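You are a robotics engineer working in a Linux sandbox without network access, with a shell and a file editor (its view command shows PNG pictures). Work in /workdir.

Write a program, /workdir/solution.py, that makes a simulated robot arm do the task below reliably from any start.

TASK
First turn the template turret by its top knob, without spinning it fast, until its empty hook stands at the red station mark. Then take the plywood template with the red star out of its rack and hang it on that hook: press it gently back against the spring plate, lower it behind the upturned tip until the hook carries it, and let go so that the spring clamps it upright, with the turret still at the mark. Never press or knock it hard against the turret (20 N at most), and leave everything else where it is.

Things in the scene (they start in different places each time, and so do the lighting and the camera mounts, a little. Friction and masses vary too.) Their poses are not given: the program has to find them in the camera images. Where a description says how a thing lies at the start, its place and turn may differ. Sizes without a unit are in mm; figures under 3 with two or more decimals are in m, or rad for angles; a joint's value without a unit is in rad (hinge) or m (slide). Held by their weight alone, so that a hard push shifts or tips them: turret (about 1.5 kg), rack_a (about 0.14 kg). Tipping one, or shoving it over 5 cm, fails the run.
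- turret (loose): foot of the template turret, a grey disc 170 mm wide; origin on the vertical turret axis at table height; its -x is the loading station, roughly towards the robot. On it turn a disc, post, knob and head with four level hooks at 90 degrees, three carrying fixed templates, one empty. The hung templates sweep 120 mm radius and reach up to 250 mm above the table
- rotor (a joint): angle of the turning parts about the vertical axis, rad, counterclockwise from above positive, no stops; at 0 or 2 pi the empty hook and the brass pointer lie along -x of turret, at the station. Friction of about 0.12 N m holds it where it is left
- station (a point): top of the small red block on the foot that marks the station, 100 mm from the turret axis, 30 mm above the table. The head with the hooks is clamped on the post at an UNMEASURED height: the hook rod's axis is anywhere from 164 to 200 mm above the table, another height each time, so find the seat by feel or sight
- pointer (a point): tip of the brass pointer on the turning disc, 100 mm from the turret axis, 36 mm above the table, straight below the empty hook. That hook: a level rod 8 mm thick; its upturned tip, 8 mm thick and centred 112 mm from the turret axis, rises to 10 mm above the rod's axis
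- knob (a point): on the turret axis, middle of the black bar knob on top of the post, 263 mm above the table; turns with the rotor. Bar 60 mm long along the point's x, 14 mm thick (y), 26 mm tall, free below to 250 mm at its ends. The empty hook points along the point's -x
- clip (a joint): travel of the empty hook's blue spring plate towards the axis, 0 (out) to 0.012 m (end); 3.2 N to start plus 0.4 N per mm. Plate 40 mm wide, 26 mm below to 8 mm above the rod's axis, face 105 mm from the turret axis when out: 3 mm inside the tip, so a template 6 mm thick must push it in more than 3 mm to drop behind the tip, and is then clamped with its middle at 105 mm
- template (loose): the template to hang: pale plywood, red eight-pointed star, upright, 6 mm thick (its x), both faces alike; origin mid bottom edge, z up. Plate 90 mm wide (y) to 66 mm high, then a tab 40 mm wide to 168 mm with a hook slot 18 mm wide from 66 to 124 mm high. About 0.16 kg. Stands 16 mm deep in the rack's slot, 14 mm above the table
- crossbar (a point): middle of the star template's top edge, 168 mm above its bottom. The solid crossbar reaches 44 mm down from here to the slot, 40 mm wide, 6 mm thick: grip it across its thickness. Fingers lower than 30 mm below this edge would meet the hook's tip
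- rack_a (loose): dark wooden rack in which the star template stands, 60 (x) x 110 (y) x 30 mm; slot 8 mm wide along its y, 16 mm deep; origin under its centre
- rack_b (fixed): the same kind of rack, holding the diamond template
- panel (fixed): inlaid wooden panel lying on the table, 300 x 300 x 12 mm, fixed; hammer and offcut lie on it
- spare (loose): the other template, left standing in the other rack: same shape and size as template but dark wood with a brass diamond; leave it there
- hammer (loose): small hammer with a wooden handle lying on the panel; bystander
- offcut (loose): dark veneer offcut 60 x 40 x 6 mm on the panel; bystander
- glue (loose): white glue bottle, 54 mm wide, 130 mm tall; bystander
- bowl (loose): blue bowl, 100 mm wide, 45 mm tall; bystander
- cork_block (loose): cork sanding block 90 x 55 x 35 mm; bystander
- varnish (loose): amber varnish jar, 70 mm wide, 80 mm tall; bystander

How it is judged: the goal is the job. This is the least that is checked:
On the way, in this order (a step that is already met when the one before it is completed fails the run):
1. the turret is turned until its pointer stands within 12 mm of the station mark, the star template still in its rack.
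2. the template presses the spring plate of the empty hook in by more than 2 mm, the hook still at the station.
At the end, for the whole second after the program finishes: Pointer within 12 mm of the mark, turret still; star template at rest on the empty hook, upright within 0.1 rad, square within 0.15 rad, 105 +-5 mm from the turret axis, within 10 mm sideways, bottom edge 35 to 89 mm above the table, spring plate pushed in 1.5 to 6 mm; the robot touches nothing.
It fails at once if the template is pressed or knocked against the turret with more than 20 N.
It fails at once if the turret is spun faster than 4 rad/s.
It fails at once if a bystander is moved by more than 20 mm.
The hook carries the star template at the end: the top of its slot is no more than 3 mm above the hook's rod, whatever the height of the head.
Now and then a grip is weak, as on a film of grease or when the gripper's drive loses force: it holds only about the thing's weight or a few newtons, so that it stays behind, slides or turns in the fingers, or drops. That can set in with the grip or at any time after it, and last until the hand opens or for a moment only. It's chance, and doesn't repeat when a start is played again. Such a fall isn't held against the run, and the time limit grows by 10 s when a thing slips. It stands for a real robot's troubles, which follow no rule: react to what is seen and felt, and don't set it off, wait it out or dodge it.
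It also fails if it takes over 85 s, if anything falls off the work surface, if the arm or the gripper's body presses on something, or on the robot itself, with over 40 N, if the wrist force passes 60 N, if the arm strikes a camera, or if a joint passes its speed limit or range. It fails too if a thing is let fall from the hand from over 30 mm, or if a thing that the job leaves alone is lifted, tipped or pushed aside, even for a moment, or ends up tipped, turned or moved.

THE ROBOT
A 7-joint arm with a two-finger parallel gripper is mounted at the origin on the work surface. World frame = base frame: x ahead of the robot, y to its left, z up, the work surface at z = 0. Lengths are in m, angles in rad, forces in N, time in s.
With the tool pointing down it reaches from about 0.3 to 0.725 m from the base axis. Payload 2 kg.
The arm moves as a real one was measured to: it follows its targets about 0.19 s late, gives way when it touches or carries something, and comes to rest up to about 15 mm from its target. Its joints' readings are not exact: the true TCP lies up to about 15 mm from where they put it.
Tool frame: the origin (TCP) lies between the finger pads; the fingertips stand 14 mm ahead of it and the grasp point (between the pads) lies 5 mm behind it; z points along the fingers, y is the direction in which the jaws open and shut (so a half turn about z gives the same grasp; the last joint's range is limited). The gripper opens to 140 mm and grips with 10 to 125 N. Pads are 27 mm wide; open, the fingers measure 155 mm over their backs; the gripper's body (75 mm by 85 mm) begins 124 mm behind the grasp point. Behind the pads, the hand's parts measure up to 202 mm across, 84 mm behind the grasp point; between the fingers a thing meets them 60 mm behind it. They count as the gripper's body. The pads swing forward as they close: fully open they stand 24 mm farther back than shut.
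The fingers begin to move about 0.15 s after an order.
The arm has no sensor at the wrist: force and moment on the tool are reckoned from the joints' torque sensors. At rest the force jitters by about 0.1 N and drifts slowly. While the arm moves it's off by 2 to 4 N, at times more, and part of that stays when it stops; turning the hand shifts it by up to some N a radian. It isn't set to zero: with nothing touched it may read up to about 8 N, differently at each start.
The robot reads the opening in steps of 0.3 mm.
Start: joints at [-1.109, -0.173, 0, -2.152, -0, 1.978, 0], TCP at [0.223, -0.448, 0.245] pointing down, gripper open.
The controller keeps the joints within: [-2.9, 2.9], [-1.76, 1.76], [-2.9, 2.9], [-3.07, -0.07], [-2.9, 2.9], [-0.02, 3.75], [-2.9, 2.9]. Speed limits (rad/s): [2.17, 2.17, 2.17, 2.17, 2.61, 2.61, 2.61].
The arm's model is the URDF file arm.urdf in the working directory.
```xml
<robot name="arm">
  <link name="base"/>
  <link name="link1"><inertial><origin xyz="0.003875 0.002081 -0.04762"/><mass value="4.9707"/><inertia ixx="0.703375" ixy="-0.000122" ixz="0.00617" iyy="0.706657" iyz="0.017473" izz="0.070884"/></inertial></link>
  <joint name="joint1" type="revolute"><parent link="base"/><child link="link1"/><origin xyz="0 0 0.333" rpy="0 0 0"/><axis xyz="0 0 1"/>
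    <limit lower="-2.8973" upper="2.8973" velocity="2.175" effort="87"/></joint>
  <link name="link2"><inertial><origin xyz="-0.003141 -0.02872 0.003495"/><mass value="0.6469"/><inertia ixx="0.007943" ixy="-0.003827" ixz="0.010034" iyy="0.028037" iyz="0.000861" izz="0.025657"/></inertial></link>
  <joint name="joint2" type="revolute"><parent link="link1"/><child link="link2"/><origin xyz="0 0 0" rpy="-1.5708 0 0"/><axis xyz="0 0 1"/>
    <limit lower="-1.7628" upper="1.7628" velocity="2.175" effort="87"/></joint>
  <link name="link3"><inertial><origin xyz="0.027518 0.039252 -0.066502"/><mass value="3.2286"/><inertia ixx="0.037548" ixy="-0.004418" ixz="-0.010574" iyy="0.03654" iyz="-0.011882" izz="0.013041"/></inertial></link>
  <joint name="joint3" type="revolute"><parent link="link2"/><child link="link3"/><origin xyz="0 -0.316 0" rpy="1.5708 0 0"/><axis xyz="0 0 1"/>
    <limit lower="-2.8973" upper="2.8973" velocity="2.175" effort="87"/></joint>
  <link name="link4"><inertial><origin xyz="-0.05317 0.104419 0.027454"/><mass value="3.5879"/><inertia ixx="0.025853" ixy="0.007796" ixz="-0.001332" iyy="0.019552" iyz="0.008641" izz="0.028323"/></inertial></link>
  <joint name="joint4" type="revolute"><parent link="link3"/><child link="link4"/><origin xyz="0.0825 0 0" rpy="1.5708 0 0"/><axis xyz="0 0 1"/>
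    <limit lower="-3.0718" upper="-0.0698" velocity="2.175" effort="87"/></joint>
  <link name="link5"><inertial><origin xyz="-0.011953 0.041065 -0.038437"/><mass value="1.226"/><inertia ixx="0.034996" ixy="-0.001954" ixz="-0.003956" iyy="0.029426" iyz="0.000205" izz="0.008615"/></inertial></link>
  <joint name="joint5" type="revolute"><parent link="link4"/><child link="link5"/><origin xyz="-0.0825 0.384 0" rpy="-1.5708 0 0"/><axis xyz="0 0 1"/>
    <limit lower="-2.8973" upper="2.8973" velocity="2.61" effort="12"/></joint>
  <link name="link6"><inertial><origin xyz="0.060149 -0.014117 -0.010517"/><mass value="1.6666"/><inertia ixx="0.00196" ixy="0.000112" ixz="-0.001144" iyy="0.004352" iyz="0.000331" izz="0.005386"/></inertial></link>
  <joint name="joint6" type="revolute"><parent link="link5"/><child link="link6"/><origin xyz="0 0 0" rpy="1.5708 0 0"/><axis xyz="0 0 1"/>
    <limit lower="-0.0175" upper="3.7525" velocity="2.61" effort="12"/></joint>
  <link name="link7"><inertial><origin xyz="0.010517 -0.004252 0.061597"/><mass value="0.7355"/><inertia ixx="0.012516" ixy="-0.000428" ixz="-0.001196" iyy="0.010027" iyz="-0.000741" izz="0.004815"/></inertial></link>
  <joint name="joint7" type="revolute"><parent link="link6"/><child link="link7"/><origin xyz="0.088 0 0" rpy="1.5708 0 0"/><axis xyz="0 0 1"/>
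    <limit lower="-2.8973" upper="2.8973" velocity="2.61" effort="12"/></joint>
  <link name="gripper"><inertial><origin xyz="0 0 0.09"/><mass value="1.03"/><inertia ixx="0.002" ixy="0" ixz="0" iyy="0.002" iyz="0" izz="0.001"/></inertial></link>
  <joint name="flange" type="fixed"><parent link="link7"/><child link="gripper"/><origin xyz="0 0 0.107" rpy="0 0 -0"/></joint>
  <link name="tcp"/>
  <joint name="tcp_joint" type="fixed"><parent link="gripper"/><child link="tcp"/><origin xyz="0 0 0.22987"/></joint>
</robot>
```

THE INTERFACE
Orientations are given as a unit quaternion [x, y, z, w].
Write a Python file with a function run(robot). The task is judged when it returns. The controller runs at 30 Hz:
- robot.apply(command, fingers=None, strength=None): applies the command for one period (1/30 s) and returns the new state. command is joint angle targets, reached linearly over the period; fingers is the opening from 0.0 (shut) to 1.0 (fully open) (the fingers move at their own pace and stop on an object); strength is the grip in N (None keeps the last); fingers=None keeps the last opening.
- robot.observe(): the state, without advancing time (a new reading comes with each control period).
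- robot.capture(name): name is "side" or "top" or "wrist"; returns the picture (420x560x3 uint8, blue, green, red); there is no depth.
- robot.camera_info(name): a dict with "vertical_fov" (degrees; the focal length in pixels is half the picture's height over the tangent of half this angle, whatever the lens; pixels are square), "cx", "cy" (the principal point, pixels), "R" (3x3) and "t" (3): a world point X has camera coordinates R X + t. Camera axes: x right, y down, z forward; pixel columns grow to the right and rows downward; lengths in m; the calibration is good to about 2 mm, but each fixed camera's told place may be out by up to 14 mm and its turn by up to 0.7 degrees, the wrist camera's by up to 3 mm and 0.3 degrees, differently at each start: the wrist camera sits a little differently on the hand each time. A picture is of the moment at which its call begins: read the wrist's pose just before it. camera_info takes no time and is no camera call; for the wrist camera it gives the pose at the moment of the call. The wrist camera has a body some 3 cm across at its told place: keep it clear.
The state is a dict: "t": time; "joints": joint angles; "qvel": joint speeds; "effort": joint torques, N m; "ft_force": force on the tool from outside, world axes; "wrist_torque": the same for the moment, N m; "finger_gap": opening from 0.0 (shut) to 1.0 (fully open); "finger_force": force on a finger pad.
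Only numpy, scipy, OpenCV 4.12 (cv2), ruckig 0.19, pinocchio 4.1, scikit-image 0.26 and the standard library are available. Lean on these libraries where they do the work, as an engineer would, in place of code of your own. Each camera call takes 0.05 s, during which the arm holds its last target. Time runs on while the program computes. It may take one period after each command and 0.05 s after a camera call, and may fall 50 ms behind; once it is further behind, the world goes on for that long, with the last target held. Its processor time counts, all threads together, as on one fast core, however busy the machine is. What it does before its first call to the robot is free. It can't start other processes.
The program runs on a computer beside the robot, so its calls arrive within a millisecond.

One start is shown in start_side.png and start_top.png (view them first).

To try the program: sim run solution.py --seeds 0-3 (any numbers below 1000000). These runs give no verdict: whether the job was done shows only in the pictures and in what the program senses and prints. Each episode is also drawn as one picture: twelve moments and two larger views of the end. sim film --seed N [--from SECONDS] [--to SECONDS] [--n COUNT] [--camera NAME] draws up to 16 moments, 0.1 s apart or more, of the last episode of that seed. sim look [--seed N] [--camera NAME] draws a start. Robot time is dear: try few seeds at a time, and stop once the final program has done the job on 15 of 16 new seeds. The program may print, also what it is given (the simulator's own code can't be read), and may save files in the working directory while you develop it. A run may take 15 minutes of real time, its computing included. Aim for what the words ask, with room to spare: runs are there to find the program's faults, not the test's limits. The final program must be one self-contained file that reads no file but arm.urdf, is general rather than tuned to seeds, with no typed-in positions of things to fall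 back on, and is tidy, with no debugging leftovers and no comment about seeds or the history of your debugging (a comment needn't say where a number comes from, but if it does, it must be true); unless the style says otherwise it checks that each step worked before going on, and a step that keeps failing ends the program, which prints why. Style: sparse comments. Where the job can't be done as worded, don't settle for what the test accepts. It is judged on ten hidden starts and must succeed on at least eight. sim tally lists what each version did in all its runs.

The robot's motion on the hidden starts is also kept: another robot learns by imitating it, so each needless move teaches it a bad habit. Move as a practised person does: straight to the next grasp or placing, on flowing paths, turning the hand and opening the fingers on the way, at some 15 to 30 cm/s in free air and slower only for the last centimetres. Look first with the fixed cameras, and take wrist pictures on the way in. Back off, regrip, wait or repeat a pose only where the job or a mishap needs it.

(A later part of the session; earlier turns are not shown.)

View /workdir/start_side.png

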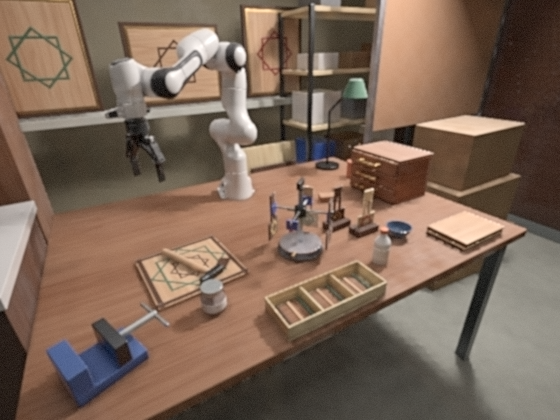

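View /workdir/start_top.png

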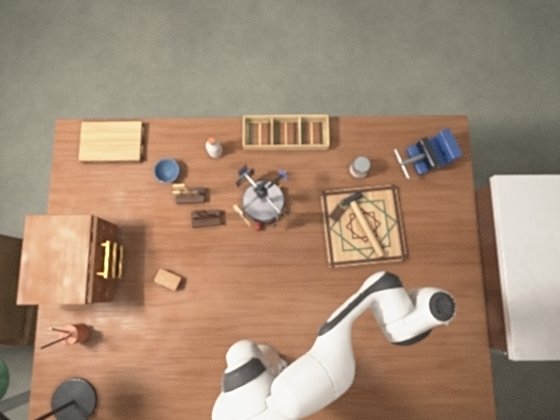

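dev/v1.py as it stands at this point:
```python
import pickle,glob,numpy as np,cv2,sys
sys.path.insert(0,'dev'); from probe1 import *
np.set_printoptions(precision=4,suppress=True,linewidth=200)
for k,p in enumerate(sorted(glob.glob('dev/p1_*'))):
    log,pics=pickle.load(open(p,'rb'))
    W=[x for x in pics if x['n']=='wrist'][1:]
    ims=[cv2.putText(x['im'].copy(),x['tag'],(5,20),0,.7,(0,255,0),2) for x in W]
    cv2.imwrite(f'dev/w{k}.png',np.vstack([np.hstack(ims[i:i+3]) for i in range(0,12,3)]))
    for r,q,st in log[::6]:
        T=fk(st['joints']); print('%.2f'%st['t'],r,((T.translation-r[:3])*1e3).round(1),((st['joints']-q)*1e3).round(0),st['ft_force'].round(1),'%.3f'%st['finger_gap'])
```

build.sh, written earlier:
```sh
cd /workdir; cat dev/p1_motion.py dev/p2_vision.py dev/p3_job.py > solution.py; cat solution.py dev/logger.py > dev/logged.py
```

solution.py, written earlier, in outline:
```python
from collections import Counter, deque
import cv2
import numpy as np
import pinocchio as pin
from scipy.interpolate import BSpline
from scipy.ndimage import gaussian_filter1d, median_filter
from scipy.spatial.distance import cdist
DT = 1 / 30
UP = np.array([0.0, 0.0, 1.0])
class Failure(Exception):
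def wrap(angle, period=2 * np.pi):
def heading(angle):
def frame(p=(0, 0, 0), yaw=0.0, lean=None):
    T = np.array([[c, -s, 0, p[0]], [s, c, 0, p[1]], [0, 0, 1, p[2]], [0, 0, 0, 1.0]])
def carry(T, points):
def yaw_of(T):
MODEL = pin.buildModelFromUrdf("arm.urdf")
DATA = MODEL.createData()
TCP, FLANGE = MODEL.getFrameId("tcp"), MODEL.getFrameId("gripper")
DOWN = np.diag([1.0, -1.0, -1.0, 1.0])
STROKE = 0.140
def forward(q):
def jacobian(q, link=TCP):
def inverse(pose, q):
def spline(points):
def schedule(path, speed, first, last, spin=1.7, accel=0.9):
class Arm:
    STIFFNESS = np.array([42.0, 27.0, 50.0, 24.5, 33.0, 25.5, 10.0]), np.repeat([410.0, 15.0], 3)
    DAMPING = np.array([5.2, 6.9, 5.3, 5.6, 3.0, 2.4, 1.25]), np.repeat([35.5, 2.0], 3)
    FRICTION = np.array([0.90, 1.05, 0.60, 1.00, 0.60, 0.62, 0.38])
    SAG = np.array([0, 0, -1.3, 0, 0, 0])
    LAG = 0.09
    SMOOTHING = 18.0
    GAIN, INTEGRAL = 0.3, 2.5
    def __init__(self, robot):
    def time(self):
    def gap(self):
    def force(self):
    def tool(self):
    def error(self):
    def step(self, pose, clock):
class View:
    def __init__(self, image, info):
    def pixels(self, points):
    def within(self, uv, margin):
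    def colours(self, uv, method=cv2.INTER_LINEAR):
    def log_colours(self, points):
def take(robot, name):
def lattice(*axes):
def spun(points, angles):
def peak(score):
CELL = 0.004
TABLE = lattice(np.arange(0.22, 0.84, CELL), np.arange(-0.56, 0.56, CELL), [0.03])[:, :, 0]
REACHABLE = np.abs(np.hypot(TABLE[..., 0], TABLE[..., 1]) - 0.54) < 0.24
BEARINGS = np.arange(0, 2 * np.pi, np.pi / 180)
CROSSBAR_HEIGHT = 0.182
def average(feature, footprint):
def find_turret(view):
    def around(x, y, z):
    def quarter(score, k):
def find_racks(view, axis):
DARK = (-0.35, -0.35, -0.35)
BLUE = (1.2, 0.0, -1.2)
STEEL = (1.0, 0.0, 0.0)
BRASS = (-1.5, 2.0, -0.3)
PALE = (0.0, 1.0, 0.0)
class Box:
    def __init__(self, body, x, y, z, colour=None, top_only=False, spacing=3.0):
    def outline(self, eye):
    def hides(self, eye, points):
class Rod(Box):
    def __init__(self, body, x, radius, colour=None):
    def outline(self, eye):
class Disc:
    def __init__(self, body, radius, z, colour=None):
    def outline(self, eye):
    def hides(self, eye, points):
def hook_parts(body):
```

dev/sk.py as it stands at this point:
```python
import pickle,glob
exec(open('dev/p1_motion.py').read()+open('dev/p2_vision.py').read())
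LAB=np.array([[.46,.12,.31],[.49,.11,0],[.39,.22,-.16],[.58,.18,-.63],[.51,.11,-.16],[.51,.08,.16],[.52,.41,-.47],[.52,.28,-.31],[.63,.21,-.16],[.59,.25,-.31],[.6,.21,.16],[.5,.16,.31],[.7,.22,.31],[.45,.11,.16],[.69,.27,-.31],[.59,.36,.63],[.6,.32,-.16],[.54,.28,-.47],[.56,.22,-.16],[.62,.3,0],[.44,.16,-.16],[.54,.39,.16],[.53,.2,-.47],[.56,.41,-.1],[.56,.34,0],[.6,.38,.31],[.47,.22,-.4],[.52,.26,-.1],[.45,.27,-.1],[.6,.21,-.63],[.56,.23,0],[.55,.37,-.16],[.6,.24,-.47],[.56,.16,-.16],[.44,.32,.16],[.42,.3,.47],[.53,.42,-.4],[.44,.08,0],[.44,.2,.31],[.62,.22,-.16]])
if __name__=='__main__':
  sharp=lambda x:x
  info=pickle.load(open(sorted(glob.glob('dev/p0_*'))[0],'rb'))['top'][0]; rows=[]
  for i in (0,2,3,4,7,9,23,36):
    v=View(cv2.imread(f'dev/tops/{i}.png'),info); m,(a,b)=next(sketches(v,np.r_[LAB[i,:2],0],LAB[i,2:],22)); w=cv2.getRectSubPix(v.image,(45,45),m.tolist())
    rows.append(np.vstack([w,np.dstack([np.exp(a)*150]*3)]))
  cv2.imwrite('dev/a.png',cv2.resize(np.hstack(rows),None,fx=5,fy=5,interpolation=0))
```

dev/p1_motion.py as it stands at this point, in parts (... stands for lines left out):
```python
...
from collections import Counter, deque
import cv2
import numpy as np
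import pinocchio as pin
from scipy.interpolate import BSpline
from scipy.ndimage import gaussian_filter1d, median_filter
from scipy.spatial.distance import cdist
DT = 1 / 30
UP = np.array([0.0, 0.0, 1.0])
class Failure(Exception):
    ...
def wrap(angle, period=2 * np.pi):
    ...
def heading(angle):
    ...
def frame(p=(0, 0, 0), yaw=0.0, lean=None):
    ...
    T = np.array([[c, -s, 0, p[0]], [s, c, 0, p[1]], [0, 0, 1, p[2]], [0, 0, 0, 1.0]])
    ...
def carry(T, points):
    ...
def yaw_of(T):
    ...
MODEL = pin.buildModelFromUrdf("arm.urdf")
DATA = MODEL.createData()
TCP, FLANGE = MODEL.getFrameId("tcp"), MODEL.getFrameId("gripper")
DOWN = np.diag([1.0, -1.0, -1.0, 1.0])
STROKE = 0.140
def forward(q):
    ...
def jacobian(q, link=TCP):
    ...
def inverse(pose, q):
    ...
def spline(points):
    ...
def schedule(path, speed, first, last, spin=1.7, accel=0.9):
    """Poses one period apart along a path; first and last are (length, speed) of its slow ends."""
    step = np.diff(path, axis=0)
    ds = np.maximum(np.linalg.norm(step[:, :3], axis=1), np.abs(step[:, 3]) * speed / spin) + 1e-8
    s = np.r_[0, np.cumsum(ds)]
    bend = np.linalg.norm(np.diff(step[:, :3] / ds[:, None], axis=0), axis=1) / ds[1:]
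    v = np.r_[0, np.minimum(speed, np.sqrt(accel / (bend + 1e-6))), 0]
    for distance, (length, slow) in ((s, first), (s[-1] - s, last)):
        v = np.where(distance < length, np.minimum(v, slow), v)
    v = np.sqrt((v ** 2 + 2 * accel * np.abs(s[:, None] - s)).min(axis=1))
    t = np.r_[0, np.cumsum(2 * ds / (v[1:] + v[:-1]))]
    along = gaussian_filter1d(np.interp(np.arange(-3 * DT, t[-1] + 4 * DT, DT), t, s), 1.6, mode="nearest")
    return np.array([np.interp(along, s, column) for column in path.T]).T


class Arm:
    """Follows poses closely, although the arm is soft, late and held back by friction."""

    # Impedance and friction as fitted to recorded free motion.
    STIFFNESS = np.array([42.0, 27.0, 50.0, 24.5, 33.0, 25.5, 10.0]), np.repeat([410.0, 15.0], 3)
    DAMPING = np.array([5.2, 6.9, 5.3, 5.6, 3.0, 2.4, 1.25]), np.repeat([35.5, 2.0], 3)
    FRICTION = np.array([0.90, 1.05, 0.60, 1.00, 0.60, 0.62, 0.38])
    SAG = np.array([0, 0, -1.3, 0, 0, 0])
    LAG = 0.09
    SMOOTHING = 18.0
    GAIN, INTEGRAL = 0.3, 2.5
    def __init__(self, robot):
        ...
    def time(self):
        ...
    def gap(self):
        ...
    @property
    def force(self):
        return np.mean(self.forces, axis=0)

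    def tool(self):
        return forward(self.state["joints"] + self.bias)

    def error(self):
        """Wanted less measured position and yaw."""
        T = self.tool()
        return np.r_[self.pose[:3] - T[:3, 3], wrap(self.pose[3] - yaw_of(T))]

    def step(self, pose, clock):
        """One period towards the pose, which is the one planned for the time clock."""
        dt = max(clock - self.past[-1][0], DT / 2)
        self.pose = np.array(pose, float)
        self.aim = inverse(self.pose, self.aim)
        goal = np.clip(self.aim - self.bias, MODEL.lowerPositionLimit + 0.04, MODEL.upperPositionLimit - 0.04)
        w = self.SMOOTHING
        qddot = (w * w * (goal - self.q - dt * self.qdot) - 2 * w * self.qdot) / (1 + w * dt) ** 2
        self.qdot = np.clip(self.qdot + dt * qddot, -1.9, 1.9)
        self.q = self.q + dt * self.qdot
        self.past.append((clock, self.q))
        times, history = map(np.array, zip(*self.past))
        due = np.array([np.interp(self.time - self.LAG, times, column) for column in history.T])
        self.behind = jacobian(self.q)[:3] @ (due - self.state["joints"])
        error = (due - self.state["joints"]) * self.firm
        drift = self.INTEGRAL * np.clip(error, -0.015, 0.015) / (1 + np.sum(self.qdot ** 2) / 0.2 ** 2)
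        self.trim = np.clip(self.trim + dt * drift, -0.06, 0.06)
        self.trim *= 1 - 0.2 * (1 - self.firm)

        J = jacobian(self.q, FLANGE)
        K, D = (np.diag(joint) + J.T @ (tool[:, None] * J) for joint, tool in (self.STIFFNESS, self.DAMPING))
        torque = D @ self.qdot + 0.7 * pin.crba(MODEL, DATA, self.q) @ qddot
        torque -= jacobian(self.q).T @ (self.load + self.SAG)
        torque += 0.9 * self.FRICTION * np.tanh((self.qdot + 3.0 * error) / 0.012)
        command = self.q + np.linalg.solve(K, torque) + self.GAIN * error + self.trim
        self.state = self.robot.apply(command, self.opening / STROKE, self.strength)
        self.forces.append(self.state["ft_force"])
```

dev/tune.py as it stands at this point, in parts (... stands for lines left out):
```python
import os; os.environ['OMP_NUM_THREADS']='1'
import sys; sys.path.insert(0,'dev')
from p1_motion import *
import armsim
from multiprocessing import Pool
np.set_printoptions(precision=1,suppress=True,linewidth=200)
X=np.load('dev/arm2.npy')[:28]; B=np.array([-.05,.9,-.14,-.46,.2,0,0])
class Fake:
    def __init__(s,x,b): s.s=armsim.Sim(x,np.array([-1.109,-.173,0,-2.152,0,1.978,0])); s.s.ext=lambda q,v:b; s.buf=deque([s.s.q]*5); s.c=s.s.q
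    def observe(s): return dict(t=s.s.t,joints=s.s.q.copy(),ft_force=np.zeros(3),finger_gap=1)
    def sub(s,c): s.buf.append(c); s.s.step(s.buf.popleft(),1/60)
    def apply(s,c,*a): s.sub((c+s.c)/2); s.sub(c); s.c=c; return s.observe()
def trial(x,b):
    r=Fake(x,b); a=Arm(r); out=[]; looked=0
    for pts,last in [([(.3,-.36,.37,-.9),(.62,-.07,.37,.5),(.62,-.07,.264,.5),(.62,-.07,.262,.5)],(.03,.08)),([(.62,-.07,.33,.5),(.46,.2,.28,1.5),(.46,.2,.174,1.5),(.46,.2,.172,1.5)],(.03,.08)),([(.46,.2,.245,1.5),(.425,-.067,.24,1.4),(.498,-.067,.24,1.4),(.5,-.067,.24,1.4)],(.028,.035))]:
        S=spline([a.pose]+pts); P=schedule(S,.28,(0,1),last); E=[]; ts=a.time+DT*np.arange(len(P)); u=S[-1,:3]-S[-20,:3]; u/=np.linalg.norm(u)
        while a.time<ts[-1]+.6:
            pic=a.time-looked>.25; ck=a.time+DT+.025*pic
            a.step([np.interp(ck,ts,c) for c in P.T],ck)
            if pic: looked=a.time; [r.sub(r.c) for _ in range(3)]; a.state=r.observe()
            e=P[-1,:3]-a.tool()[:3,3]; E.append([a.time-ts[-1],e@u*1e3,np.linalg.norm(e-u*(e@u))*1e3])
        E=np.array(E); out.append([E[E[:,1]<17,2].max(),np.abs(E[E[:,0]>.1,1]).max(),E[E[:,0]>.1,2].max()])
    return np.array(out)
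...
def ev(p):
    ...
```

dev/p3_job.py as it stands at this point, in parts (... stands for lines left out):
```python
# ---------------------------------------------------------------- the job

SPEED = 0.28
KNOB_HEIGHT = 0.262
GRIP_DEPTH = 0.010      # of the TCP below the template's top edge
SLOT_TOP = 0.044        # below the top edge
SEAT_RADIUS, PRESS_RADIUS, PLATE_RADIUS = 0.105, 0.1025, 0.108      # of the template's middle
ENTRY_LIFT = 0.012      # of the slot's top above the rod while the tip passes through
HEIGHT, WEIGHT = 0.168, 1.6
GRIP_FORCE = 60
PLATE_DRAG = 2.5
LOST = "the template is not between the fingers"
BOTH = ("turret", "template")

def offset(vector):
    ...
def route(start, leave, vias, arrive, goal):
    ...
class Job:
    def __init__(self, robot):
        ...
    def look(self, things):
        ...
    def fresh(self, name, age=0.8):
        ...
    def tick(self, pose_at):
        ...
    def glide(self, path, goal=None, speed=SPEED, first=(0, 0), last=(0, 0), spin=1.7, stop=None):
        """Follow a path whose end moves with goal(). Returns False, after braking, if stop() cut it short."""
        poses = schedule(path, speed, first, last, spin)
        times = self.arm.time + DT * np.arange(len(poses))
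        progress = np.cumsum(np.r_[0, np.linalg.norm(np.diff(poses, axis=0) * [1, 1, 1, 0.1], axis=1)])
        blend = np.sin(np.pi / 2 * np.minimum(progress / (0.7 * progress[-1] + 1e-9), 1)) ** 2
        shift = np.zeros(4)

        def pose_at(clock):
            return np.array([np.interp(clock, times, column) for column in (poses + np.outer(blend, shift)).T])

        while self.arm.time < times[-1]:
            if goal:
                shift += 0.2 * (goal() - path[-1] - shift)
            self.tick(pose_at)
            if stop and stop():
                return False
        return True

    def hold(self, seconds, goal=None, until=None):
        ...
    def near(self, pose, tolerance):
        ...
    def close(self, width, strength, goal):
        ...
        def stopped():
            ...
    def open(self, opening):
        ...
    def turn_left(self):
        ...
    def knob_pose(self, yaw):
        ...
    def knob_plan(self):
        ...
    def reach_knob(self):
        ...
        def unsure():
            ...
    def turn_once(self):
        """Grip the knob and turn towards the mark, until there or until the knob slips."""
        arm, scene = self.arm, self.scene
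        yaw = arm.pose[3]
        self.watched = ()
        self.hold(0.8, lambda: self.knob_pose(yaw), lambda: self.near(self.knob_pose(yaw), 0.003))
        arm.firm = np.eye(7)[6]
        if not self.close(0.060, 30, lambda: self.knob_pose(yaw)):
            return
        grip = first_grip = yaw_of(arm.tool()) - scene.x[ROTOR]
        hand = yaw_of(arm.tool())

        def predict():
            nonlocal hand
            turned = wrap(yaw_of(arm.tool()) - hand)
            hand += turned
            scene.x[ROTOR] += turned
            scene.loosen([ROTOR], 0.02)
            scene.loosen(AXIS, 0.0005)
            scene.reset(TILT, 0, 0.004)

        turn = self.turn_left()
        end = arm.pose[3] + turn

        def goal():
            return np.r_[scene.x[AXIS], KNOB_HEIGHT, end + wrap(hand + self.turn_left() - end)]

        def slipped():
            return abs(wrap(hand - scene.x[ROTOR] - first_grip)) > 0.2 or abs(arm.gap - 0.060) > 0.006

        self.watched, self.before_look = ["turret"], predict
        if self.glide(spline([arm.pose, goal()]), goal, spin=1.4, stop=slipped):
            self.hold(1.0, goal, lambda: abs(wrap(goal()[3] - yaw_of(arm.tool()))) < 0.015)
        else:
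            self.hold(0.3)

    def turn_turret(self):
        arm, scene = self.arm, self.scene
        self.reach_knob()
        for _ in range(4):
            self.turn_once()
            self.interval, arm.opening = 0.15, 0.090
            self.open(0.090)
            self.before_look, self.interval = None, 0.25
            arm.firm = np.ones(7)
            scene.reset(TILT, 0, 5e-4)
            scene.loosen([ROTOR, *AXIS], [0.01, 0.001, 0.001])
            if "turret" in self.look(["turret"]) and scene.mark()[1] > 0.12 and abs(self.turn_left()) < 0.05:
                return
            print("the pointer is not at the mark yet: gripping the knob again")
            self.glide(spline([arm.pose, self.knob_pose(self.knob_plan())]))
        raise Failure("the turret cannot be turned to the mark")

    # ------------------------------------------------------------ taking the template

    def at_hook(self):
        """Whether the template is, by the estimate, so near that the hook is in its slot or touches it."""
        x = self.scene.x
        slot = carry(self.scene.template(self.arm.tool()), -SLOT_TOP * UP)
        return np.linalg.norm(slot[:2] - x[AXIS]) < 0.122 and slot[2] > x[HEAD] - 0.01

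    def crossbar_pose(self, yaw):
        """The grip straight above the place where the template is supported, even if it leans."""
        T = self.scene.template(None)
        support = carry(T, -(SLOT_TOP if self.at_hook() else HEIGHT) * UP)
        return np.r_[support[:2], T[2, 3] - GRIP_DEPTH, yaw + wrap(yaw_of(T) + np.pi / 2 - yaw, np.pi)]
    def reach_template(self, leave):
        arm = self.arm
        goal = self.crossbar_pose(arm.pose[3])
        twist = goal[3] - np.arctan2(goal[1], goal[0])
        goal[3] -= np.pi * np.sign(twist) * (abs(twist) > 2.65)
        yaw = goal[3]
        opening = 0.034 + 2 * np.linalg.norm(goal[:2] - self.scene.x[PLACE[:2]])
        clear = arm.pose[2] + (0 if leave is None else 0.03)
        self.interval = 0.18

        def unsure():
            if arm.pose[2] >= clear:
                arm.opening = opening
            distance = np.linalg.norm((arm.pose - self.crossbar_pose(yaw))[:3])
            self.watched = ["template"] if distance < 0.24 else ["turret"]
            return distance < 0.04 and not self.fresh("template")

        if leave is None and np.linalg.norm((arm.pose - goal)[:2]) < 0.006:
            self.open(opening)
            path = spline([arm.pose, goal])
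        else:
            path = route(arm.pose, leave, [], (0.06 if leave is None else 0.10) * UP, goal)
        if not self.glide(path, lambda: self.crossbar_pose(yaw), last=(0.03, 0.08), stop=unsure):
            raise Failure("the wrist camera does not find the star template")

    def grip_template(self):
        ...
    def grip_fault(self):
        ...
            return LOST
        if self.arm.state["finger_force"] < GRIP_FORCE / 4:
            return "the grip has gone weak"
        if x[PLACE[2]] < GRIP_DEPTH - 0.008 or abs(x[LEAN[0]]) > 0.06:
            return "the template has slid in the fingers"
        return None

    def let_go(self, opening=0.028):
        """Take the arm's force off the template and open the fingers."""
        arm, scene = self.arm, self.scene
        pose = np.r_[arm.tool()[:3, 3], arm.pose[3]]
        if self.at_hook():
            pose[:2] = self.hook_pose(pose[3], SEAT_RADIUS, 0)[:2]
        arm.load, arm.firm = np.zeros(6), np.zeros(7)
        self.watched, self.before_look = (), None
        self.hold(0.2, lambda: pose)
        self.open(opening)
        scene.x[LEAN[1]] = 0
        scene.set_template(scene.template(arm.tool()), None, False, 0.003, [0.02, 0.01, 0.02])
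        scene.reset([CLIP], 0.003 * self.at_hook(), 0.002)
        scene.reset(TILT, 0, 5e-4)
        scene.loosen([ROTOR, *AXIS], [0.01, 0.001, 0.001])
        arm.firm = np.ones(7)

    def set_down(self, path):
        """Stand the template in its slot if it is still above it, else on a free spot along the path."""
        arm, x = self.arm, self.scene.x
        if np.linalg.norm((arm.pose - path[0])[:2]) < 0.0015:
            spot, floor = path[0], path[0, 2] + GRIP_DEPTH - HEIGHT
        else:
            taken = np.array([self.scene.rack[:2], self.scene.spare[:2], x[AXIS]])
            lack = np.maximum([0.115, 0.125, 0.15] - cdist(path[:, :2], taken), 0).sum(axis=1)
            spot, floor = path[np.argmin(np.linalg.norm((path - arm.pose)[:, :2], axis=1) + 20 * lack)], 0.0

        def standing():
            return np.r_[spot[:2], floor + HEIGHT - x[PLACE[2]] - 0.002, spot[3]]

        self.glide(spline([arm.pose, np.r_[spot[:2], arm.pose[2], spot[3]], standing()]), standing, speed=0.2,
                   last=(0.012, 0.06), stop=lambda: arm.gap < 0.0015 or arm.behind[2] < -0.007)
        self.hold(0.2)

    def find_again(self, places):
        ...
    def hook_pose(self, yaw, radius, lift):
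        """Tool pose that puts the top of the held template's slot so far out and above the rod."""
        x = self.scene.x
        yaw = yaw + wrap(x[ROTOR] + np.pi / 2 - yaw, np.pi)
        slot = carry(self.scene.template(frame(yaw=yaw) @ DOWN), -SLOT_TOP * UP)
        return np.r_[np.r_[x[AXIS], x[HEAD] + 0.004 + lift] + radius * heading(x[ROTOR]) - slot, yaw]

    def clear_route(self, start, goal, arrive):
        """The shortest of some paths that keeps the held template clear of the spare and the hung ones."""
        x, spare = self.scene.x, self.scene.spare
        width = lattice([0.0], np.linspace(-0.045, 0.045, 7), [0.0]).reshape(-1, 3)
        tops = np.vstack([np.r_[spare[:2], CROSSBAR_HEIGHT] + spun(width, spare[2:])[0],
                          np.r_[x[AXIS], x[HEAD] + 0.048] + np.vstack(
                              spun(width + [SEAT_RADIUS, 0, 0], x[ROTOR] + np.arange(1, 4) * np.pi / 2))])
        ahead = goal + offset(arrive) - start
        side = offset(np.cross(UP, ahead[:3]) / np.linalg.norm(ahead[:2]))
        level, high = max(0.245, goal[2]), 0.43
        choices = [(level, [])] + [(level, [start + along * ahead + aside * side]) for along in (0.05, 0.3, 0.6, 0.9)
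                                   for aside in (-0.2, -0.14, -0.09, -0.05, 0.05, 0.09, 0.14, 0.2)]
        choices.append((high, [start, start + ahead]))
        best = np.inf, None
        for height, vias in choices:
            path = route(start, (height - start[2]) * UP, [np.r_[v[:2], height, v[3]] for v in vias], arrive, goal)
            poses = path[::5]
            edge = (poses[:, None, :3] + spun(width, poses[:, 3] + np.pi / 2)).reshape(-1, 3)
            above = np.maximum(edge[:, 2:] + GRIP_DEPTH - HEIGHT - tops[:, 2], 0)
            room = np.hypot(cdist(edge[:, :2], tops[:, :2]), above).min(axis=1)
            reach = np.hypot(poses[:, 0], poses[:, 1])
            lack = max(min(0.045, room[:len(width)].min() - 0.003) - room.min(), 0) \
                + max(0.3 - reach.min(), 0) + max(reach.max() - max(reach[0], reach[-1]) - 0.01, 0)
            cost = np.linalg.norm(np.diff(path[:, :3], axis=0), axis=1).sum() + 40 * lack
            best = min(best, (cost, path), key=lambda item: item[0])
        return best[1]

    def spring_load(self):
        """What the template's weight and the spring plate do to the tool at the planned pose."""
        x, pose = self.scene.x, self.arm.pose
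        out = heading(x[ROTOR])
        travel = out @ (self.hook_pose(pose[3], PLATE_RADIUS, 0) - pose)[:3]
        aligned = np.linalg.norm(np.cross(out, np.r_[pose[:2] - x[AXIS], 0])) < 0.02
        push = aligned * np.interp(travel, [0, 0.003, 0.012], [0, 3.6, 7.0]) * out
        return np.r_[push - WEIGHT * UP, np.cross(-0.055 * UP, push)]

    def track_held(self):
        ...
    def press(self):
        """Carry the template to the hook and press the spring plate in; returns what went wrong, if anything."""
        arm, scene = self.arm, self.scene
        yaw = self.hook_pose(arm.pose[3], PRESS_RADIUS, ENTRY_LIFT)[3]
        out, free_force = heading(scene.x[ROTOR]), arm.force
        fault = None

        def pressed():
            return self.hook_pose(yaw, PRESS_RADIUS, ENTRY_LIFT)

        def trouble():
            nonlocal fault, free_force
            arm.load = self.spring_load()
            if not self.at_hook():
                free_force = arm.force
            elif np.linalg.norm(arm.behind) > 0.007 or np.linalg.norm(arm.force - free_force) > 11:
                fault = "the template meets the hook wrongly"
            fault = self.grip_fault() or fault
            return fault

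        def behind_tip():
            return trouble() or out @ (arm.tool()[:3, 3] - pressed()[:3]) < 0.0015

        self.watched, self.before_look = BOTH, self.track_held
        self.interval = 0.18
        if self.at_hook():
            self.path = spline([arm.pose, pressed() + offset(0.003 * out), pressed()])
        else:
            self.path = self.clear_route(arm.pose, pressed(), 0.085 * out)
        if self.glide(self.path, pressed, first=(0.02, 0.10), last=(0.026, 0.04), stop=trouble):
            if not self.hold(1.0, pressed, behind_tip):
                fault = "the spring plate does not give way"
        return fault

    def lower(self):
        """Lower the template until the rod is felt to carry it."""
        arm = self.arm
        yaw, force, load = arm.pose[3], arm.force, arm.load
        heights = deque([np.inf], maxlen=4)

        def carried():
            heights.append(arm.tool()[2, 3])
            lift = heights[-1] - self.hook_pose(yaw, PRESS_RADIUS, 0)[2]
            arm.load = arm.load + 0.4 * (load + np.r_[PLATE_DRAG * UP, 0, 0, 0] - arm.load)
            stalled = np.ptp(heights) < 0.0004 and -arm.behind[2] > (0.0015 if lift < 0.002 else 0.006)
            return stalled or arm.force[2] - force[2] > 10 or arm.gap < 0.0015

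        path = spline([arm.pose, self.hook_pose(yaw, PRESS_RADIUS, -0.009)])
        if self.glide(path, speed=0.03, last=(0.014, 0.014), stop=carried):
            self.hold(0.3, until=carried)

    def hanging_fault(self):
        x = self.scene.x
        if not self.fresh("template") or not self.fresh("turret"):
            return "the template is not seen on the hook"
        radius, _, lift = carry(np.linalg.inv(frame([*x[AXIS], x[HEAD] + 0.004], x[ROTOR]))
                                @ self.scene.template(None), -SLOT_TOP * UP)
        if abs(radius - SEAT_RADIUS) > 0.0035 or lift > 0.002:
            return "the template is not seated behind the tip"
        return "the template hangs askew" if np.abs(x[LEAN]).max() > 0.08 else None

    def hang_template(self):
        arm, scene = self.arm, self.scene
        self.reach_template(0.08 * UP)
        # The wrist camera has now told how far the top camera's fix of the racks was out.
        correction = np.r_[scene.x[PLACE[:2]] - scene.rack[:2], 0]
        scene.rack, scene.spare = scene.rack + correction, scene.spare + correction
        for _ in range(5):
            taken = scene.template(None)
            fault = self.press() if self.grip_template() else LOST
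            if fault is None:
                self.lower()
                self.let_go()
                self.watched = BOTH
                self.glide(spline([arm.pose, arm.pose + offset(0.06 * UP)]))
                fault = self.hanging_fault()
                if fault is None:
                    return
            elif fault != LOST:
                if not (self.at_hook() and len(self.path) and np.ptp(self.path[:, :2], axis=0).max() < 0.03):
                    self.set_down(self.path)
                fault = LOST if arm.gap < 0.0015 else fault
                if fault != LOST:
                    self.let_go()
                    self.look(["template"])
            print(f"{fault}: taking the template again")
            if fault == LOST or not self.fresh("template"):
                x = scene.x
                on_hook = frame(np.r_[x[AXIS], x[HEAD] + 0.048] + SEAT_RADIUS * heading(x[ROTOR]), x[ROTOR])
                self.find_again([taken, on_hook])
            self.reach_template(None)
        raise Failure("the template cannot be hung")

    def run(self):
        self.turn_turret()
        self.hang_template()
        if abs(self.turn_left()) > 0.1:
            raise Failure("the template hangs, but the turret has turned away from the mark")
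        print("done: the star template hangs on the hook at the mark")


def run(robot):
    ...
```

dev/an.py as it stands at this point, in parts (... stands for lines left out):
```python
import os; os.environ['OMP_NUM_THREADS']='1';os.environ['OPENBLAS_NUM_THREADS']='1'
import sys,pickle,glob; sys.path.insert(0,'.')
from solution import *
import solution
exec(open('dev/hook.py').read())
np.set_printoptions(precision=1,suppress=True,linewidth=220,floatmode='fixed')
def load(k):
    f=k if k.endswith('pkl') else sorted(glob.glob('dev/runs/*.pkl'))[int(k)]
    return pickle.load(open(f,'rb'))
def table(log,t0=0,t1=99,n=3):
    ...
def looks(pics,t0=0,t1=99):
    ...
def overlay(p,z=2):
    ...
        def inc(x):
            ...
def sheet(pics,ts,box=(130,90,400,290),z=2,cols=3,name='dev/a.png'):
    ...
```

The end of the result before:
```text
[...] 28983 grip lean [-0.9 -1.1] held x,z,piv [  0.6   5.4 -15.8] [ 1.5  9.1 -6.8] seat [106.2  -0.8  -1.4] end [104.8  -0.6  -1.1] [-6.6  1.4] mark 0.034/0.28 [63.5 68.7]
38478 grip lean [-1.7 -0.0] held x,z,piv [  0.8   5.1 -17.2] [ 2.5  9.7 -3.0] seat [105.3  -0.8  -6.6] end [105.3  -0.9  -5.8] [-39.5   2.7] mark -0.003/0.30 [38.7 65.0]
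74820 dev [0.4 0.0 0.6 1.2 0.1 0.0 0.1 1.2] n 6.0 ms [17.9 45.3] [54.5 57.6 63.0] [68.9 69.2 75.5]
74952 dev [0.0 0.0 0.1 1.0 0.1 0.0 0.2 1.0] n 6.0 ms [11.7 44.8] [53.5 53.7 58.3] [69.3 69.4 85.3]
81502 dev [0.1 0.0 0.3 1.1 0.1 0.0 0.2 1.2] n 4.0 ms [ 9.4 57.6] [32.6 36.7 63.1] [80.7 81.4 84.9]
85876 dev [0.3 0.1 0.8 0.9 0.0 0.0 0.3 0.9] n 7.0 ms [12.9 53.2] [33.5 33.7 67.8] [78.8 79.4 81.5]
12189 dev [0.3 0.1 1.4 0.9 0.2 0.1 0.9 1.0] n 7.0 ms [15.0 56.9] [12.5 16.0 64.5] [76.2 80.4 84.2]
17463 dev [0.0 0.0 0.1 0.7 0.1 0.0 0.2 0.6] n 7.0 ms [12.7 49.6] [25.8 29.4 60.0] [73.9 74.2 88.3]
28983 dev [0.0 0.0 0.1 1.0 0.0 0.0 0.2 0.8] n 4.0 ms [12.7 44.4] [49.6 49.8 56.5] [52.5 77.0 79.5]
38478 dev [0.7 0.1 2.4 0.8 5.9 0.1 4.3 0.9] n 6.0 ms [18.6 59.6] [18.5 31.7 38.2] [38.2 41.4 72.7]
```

```bash
cd /workdir && cat > dev/v1.py <<'E'
import sys; sys.path.insert(0,'dev')
from an import *
fs=sorted(glob.glob('dev/runs/*.pkl'))[-8:]; ims=[]
for k in (1,4,5,7):
    log,pics,_=load(fs[k]); W=[p for p in pics if 'x' in p]
    i=max(i for i,p in enumerate(W) if p['held'])
    row=[]
    for p in (W[i],W[i+1],W[-1]):
        row.append(overlay(p,3)[100*3:270*3,190*3:360*3])
    ims.append(np.hstack(row)); print(len(W)-i)
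cv2.imwrite('dev/a.png',np.vstack(ims))
E
python dev/v1.py
```

View /workdir/dev/a.png

```text
5
5
5
5
```

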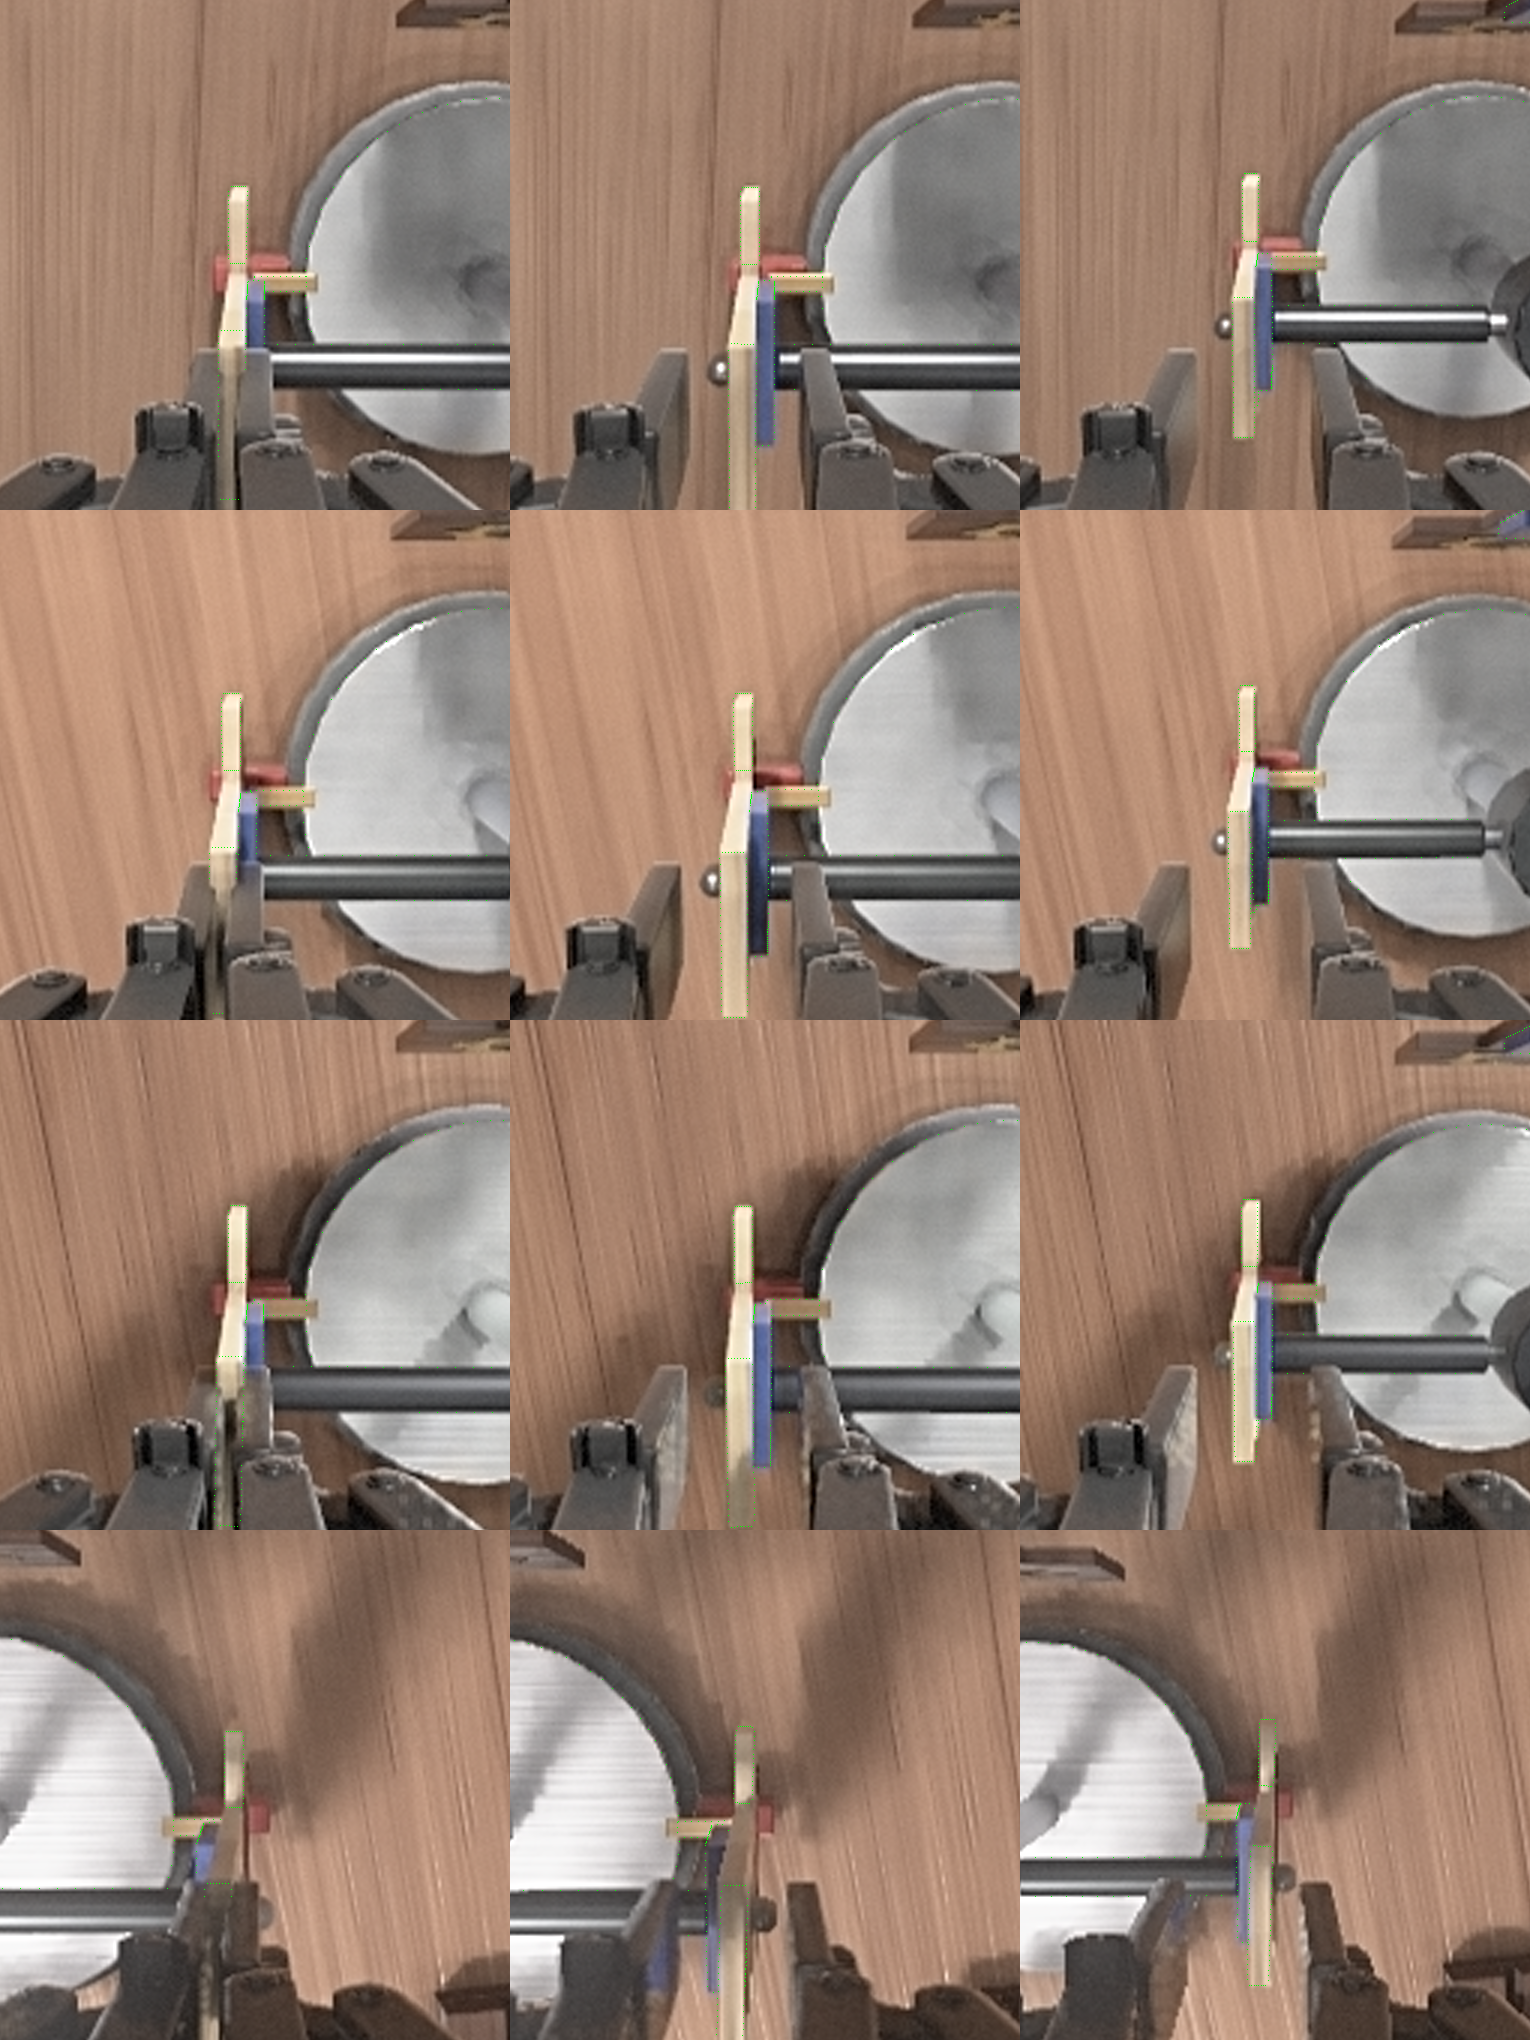

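```bash
cd /workdir && python - <<'E'
p=open('dev/p1_motion.py').read()
p=p.replace("0.7 * pin.crba","self.INERTIA * pin.crba").replace("    LAG = 0.09\n","    INERTIA = 0.7\n    LAG = 0.09\n")
open('dev/p1_motion.py','w').write(p)
t=open('dev/tune.py').read()
a=t.index('def ev(p)')
t=t[:a]+'''OLD=(Arm.STIFFNESS,Arm.DAMPING,Arm.FRICTION)
NEW=((np.array([48,28,50,24.5,27,26,10.]),np.repeat([410,14.6],3)),(np.array([6,7,5,5.8,2.8,2.5,1.2]),np.repeat([35.3,1.9],3)),np.array([.8,1.12,.6,.95,.75,.63,.39]))
def ev(p):
    k,Arm.GAIN,Arm.INTEGRAL,Arm.LAG,Arm.INERTIA=p; Arm.STIFFNESS,Arm.DAMPING,Arm.FRICTION=(OLD,NEW)[k]; R=np.array([trial(*v) for v in V]); return p,R[0].max(0),R.max(1).mean(0),R.max((0,1)),R[:,2].mean(0)
for r in Pool(4).map(ev,[(0,.3,2.5,.09,.7)]+[(1,g,i,l,m) for g,i in [(.3,2.5),(.6,2.5),(.45,4)] for l in (.09,.105) for m in (.7,1)]): print(*r)
'''
t=t.replace("([(.46,.2,.245,1.5),(.425,-.067,.24,1.4),(.498,-.067,.24,1.4),(.5,-.067,.24,1.4)],(.028,.035))","([(.46,.2,.245,1.5),(.415,-.067,.24,1.4),(.498,-.067,.24,1.4),(.5,-.067,.24,1.4)],(.026,.04))")
open('dev/tune.py','w').write(t)
import numpy as np; print(np.load('dev/arm2.npy').round(2))
E
time python dev/tune.py
```

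```text
[4.9740e+01 2.8300e+01 5.0560e+01 2.4350e+01 2.6190e+01 2.6340e+01
 1.0010e+01 6.1900e+00 7.1200e+00 5.0400e+00 5.9500e+00 2.7500e+00
 2.4900e+00 1.1900e+00 4.1002e+02 1.4500e+01 3.5210e+01 1.8800e+00
 7.7000e-01 1.1600e+00 5.8000e-01 9.3000e-01 8.2000e-01 6.4000e-01
 3.9000e-01 1.0000e-02 2.0000e-02 8.0000e-02 9.3000e-01 1.6600e+00
 9.7000e-01 7.6000e-01 1.0000e+00 9.7000e-01 9.9000e-01]
(0, 0.3, 2.5, 0.09, 0.7) [548.    1.2   0.9] [548.    1.4   1.3] [548.    2.2   1.7] [1.5 0.6 0.6]
(1, 0.3, 2.5, 0.09, 0.7) [548.    1.1   0.8] [548.    1.4   1.3] [548.    2.3   1.8] [1.3 0.6 0.6]
(1, 0.3, 2.5, 0.09, 1) [548.    1.4   0.9] [548.    1.9   1. ] [548.    3.1   1.2] [0.9 0.7 0.6]
(1, 0.3, 2.5, 0.105, 0.7) [548.    1.5   1.2] [548.    2.    1.3] [548.    3.    1.6] [1.4 1.  0.7]
(1, 0.3, 2.5, 0.105, 1) [548.    2.1   1. ] [548.    2.6   1.1] [548.    3.8   1.3] [1.1 1.2 0.8]
(1, 0.6, 2.5, 0.09, 0.7) [548.    1.4   1.2] [548.    1.3   1.3] [548.    2.    1.6] [1.7 0.7 1.2]
(1, 0.6, 2.5, 0.09, 1) [548.    1.6   0.9] [548.    1.8   1. ] [548.    2.7   1.2] [1.3 0.6 1. ]
(1, 0.6, 2.5, 0.105, 0.7) [548.    1.6   1.1] [548.    1.8   1.2] [548.    2.7   1.5] [1.5 1.  1.2]
(1, 0.6, 2.5, 0.105, 1) [548.    2.4   1. ] [548.    2.5   1.1] [548.    3.5   1.5] [1.3 1.1 1. ]
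(1, 0.45, 4, 0.09, 0.7) [548.    1.4   1.2] [548.    1.4   1.4] [548.    1.7   1.8] [1.5 0.7 1.1]
(1, 0.45, 4, 0.09, 1) [548.    1.5   0.9] [548.    1.8   0.9] [548.    2.4   1.2] [1.1 0.7 0.8]
(1, 0.45, 4, 0.105, 0.7) [548.    1.9   1.5] [548.    2.    1.4] [548.    2.6   1.7] [1.7 1.  1.2]
(1, 0.45, 4, 0.105, 1) [548.    2.5   1.4] [548.    2.6   1.2] [548.    3.3   1.4] [1.2 1.  0.9]

real	0m3.820s
user	0m11.458s
sys	0m0.252s
```

```bash
cd /workdir && python - <<'E'
p=open('dev/p1_motion.py').read()
a=p.index("    STIFFNESS = "); b=p.index("    SAG = ")
p=p[:a]+'''    STIFFNESS = np.array([48.0, 28.0, 50.0, 24.5, 27.0, 26.0, 10.0]), np.repeat([410.0, 14.6], 3)
    DAMPING = np.array([6.0, 7.0, 5.0, 5.8, 2.8, 2.5, 1.2]), np.repeat([35.3, 1.9], 3)
    FRICTION = np.array([0.80, 1.12, 0.60, 0.95, 0.75, 0.63, 0.39])
'''+p[b:]
p=p.replace("INERTIA = 0.7","INERTIA = 0.9")
a=p.index("    def error(self):"); b=p.index("    def step(")
p=p[:a]+p[b:]
p=p.replace("# Impedance and friction as fitted to recorded free motion.","# Impedance (joints, flange) and friction, rounded from fits to recorded motion.")
open('dev/p1_motion.py','w').write(p)

p=open('dev/p3_job.py').read()
def rep(a,b):
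    global p
    assert p.count(a)==1,(p.count(a),a); p=p.replace(a,b)
rep("ENTRY_LIFT = 0.012 ","ROD_RADIUS = 0.004\nENTRY_LIFT = 0.012 ")
rep("yaw_of(arm.tool()))) < 0.015)","yaw_of(arm.tool()))) < 0.01)")
rep("self.interval, arm.opening = 0.15, 0.090\n","self.interval = 0.15\n")
rep('''    def at_hook(self):
        """Whether the template is, by the estimate, so near that the hook is in its slot or touches it."""
        x = self.scene.x
        slot = carry(self.scene.template(self.arm.tool()), -SLOT_TOP * UP)
        return np.linalg.norm(slot[:2] - x[AXIS]) < 0.122 and slot[2] > x[HEAD] - 0.01
''','''    def slot(self, tool=None):
        """Top of the template's slot: how far out along the empty hook, to its side, and above its rod."""
        x = self.scene.x
        rod = frame([*x[AXIS], x[HEAD] + ROD_RADIUS], x[ROTOR])
        return carry(np.linalg.inv(rod) @ self.scene.template(self.arm.tool() if tool is None else tool),
                     -SLOT_TOP * UP)

    def at_hook(self):
        radius, side, lift = self.slot()
        return np.hypot(radius, side) < 0.122 and lift > -0.014
''')
rep("x[HEAD] + 0.004 + lift]","x[HEAD] + ROD_RADIUS + lift]")
rep("np.r_[x[AXIS], x[HEAD] + 0.048] + np.vstack(","np.r_[x[AXIS], x[HEAD] + ROD_RADIUS + SLOT_TOP] + np.vstack(")
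rep("def let_go(self, opening=0.028):","def let_go(self):")
rep('''        self.open(opening)
        scene.x[LEAN[1]] = 0
        scene.set_template(scene.template(arm.tool()), None, False, 0.003, [0.02, 0.01, 0.02])''','''        self.open(0.028)
        scene.x[LEAN[1]] = 0
        scene.set_template(scene.template(arm.tool()), None, False, 0.002, [0.01, 0.01, 0.02])''')
rep('''    def set_down(self, path):
        """Stand the template in its slot if it is still above it, else on a free spot along the path."""
        arm, x = self.arm, self.scene.x
''','''    def set_down(self):
        """Stand the template where it was taken if it is still above there, else on a free spot on its way."""
        arm, path, x = self.arm, self.path, self.scene.x
''')
rep("floor + HEIGHT - x[PLACE[2]] - 0.002","floor + HEIGHT - self.scene.x[PLACE[2]] - 0.002")
rep("last=(0.012, 0.06), stop=lambda: arm.gap < 0.0015","last=(0.025, 0.06), stop=lambda: arm.gap < 0.0015")
rep('''        x, pose = self.scene.x, self.arm.pose
        out = heading(x[ROTOR])
        travel = out @ (self.hook_pose(pose[3], PLATE_RADIUS, 0) - pose)[:3]
        aligned = np.linalg.norm(np.cross(out, np.r_[pose[:2] - x[AXIS], 0])) < 0.02
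        push = aligned * np.interp(travel, [0, 0.003, 0.012], [0, 3.6, 7.0]) * out
''','''        radius, side, _ = self.slot(frame(self.arm.pose[:3], self.arm.pose[3]) @ DOWN)
        spring = np.interp(PLATE_RADIUS - radius, [0, 0.003, 0.012], [0, 3.6, 7.0]) * (abs(side) < 0.02)
        push = spring * heading(self.scene.x[ROTOR])
''')
rep('''        arm, scene = self.arm, self.scene
        scene.loosen([*PLACE[::2], LEAN[0]], [0.0003, 0.002, 0.01])
        if self.at_hook():
            out = heading(scene.x[ROTOR])
            travel = out @ (self.hook_pose(arm.pose[3], PLATE_RADIUS, 0)[:3] - arm.tool()[:3, 3])
            scene.reset([CLIP], max(travel, 0), 0.0015)
''','''        scene = self.scene
        scene.loosen([*PLACE[::2], LEAN[0]], [0.0003, 0.002, 0.01])
        if self.at_hook():
            scene.reset([CLIP], max(PLATE_RADIUS - self.slot()[0], 0), 0.0015)
''')
rep('''            return trouble() or out @ (arm.tool()[:3, 3] - pressed()[:3]) < 0.0015
''','''            return trouble() or out @ (arm.tool()[:3, 3] - pressed()[:3]) < 0.0015
''')
rep('''            self.path = spline([arm.pose, pressed() + offset(0.003 * out), pressed()])
        else:
            self.path = self.clear_route(arm.pose, pressed(), 0.085 * out)
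        if self.glide(self.path, pressed,''','''            path = spline([arm.pose, pressed() + offset(0.003 * out), pressed()])
        else:
            path = self.path = self.clear_route(arm.pose, pressed(), 0.085 * out)
        if self.glide(path, pressed,''')
a=p.index("    def lower(self):"); b=p.index("    def run(self):")
p=p[:a]+'''    def lower(self):
        """Lower the template onto the rod; returns whether the rod was felt through a sound grip."""
        arm = self.arm
        yaw, force, load = arm.pose[3], arm.force, arm.load
        heights = deque([np.inf], maxlen=4)

        def carried():
            heights.append(arm.tool()[2, 3])
            arm.load = arm.load + 0.4 * (load + np.r_[PLATE_DRAG * UP, 0, 0, 0] - arm.load)
            stalled = np.ptp(heights) < 0.0004 and -arm.behind[2] > (0.0015 if self.slot()[2] < 0.002 else 0.006)
            return stalled or arm.force[2] - force[2] > 10 or self.grip_fault() == LOST

        path = spline([arm.pose, self.hook_pose(yaw, PRESS_RADIUS, -0.009)])
        felt = not self.glide(path, speed=0.03, last=(0.014, 0.014), stop=carried) or self.hold(0.3, until=carried)
        return felt and self.slot()[2] < 0.0025 and not self.grip_fault()

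    def hanging_fault(self, felt):
        if not self.fresh("template") or not self.fresh("turret"):
            return "the template is not seen on the hook"
        radius, _, lift = self.slot()
        if abs(radius - SEAT_RADIUS) > 0.0035 or lift > (0.0045 if felt else 0.002):
            return "the template is not seated behind the tip"
        return "the template hangs askew" if np.abs(self.scene.x[LEAN]).max() > 0.08 else None

    def hang_once(self):
        """Grip the template and hang it; returns what went wrong, if anything."""
        fault = self.press() if self.grip_template() else LOST
        if fault == LOST:
            return fault
        if fault is None or self.at_hook() and self.slot()[0] < SEAT_RADIUS + 0.001:
            felt = self.lower()
            self.let_go()
            self.watched = BOTH
            self.glide(spline([self.arm.pose, self.arm.pose + offset(0.06 * UP)]))
            return self.hanging_fault(felt)
        self.set_down()
        if self.grip_fault() == LOST:
            return LOST
        self.let_go()
        self.look(["template"])
        return fault

    def hang_template(self):
        scene = self.scene
        self.reach_template(0.08 * UP)
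        # The wrist camera has now told how far the top camera's fix of the racks was out.
        correction = np.r_[scene.x[PLACE[:2]] - scene.rack[:2], 0]
        scene.rack, scene.spare = scene.rack + correction, scene.spare + correction
        for _ in range(5):
            taken = scene.template(None)
            fault = self.hang_once()
            if fault is None:
                return
            print(f"{fault}: taking the template again")
            if fault == LOST or not self.fresh("template"):
                x = scene.x
                top = np.r_[x[AXIS], x[HEAD] + ROD_RADIUS + SLOT_TOP] + SEAT_RADIUS * heading(x[ROTOR])
                self.find_again([taken, frame(top, x[ROTOR])])
            self.reach_template(None)
        raise Failure(f"the template cannot be hung: {fault}")

'''+p[b:]
rep('''"""Follow a path whose end moves with goal(). Returns False, after braking, if stop() cut it short."""''','''"""Follow a path whose end moves with goal(). Returns False if stop() cut it short."""''')
open('dev/p3_job.py','w').write(p)
E
sh dev/build.sh; python -c "import solution"; mkdir -p dev/t2; for s in $(seq 100 139); do sim look --seed $s --camera top >/tmp/o.txt; f=$(grep -o '[^ ]*\.png' /tmp/o.txt|head -1); cp $f dev/t2/$s.png; done; cat /tmp/o.txt; ls
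```

```text
picture: /workdir/pics/look_90.png
arm.urdf
dev
pics
solution.py
start_side.png
start_top.png
```

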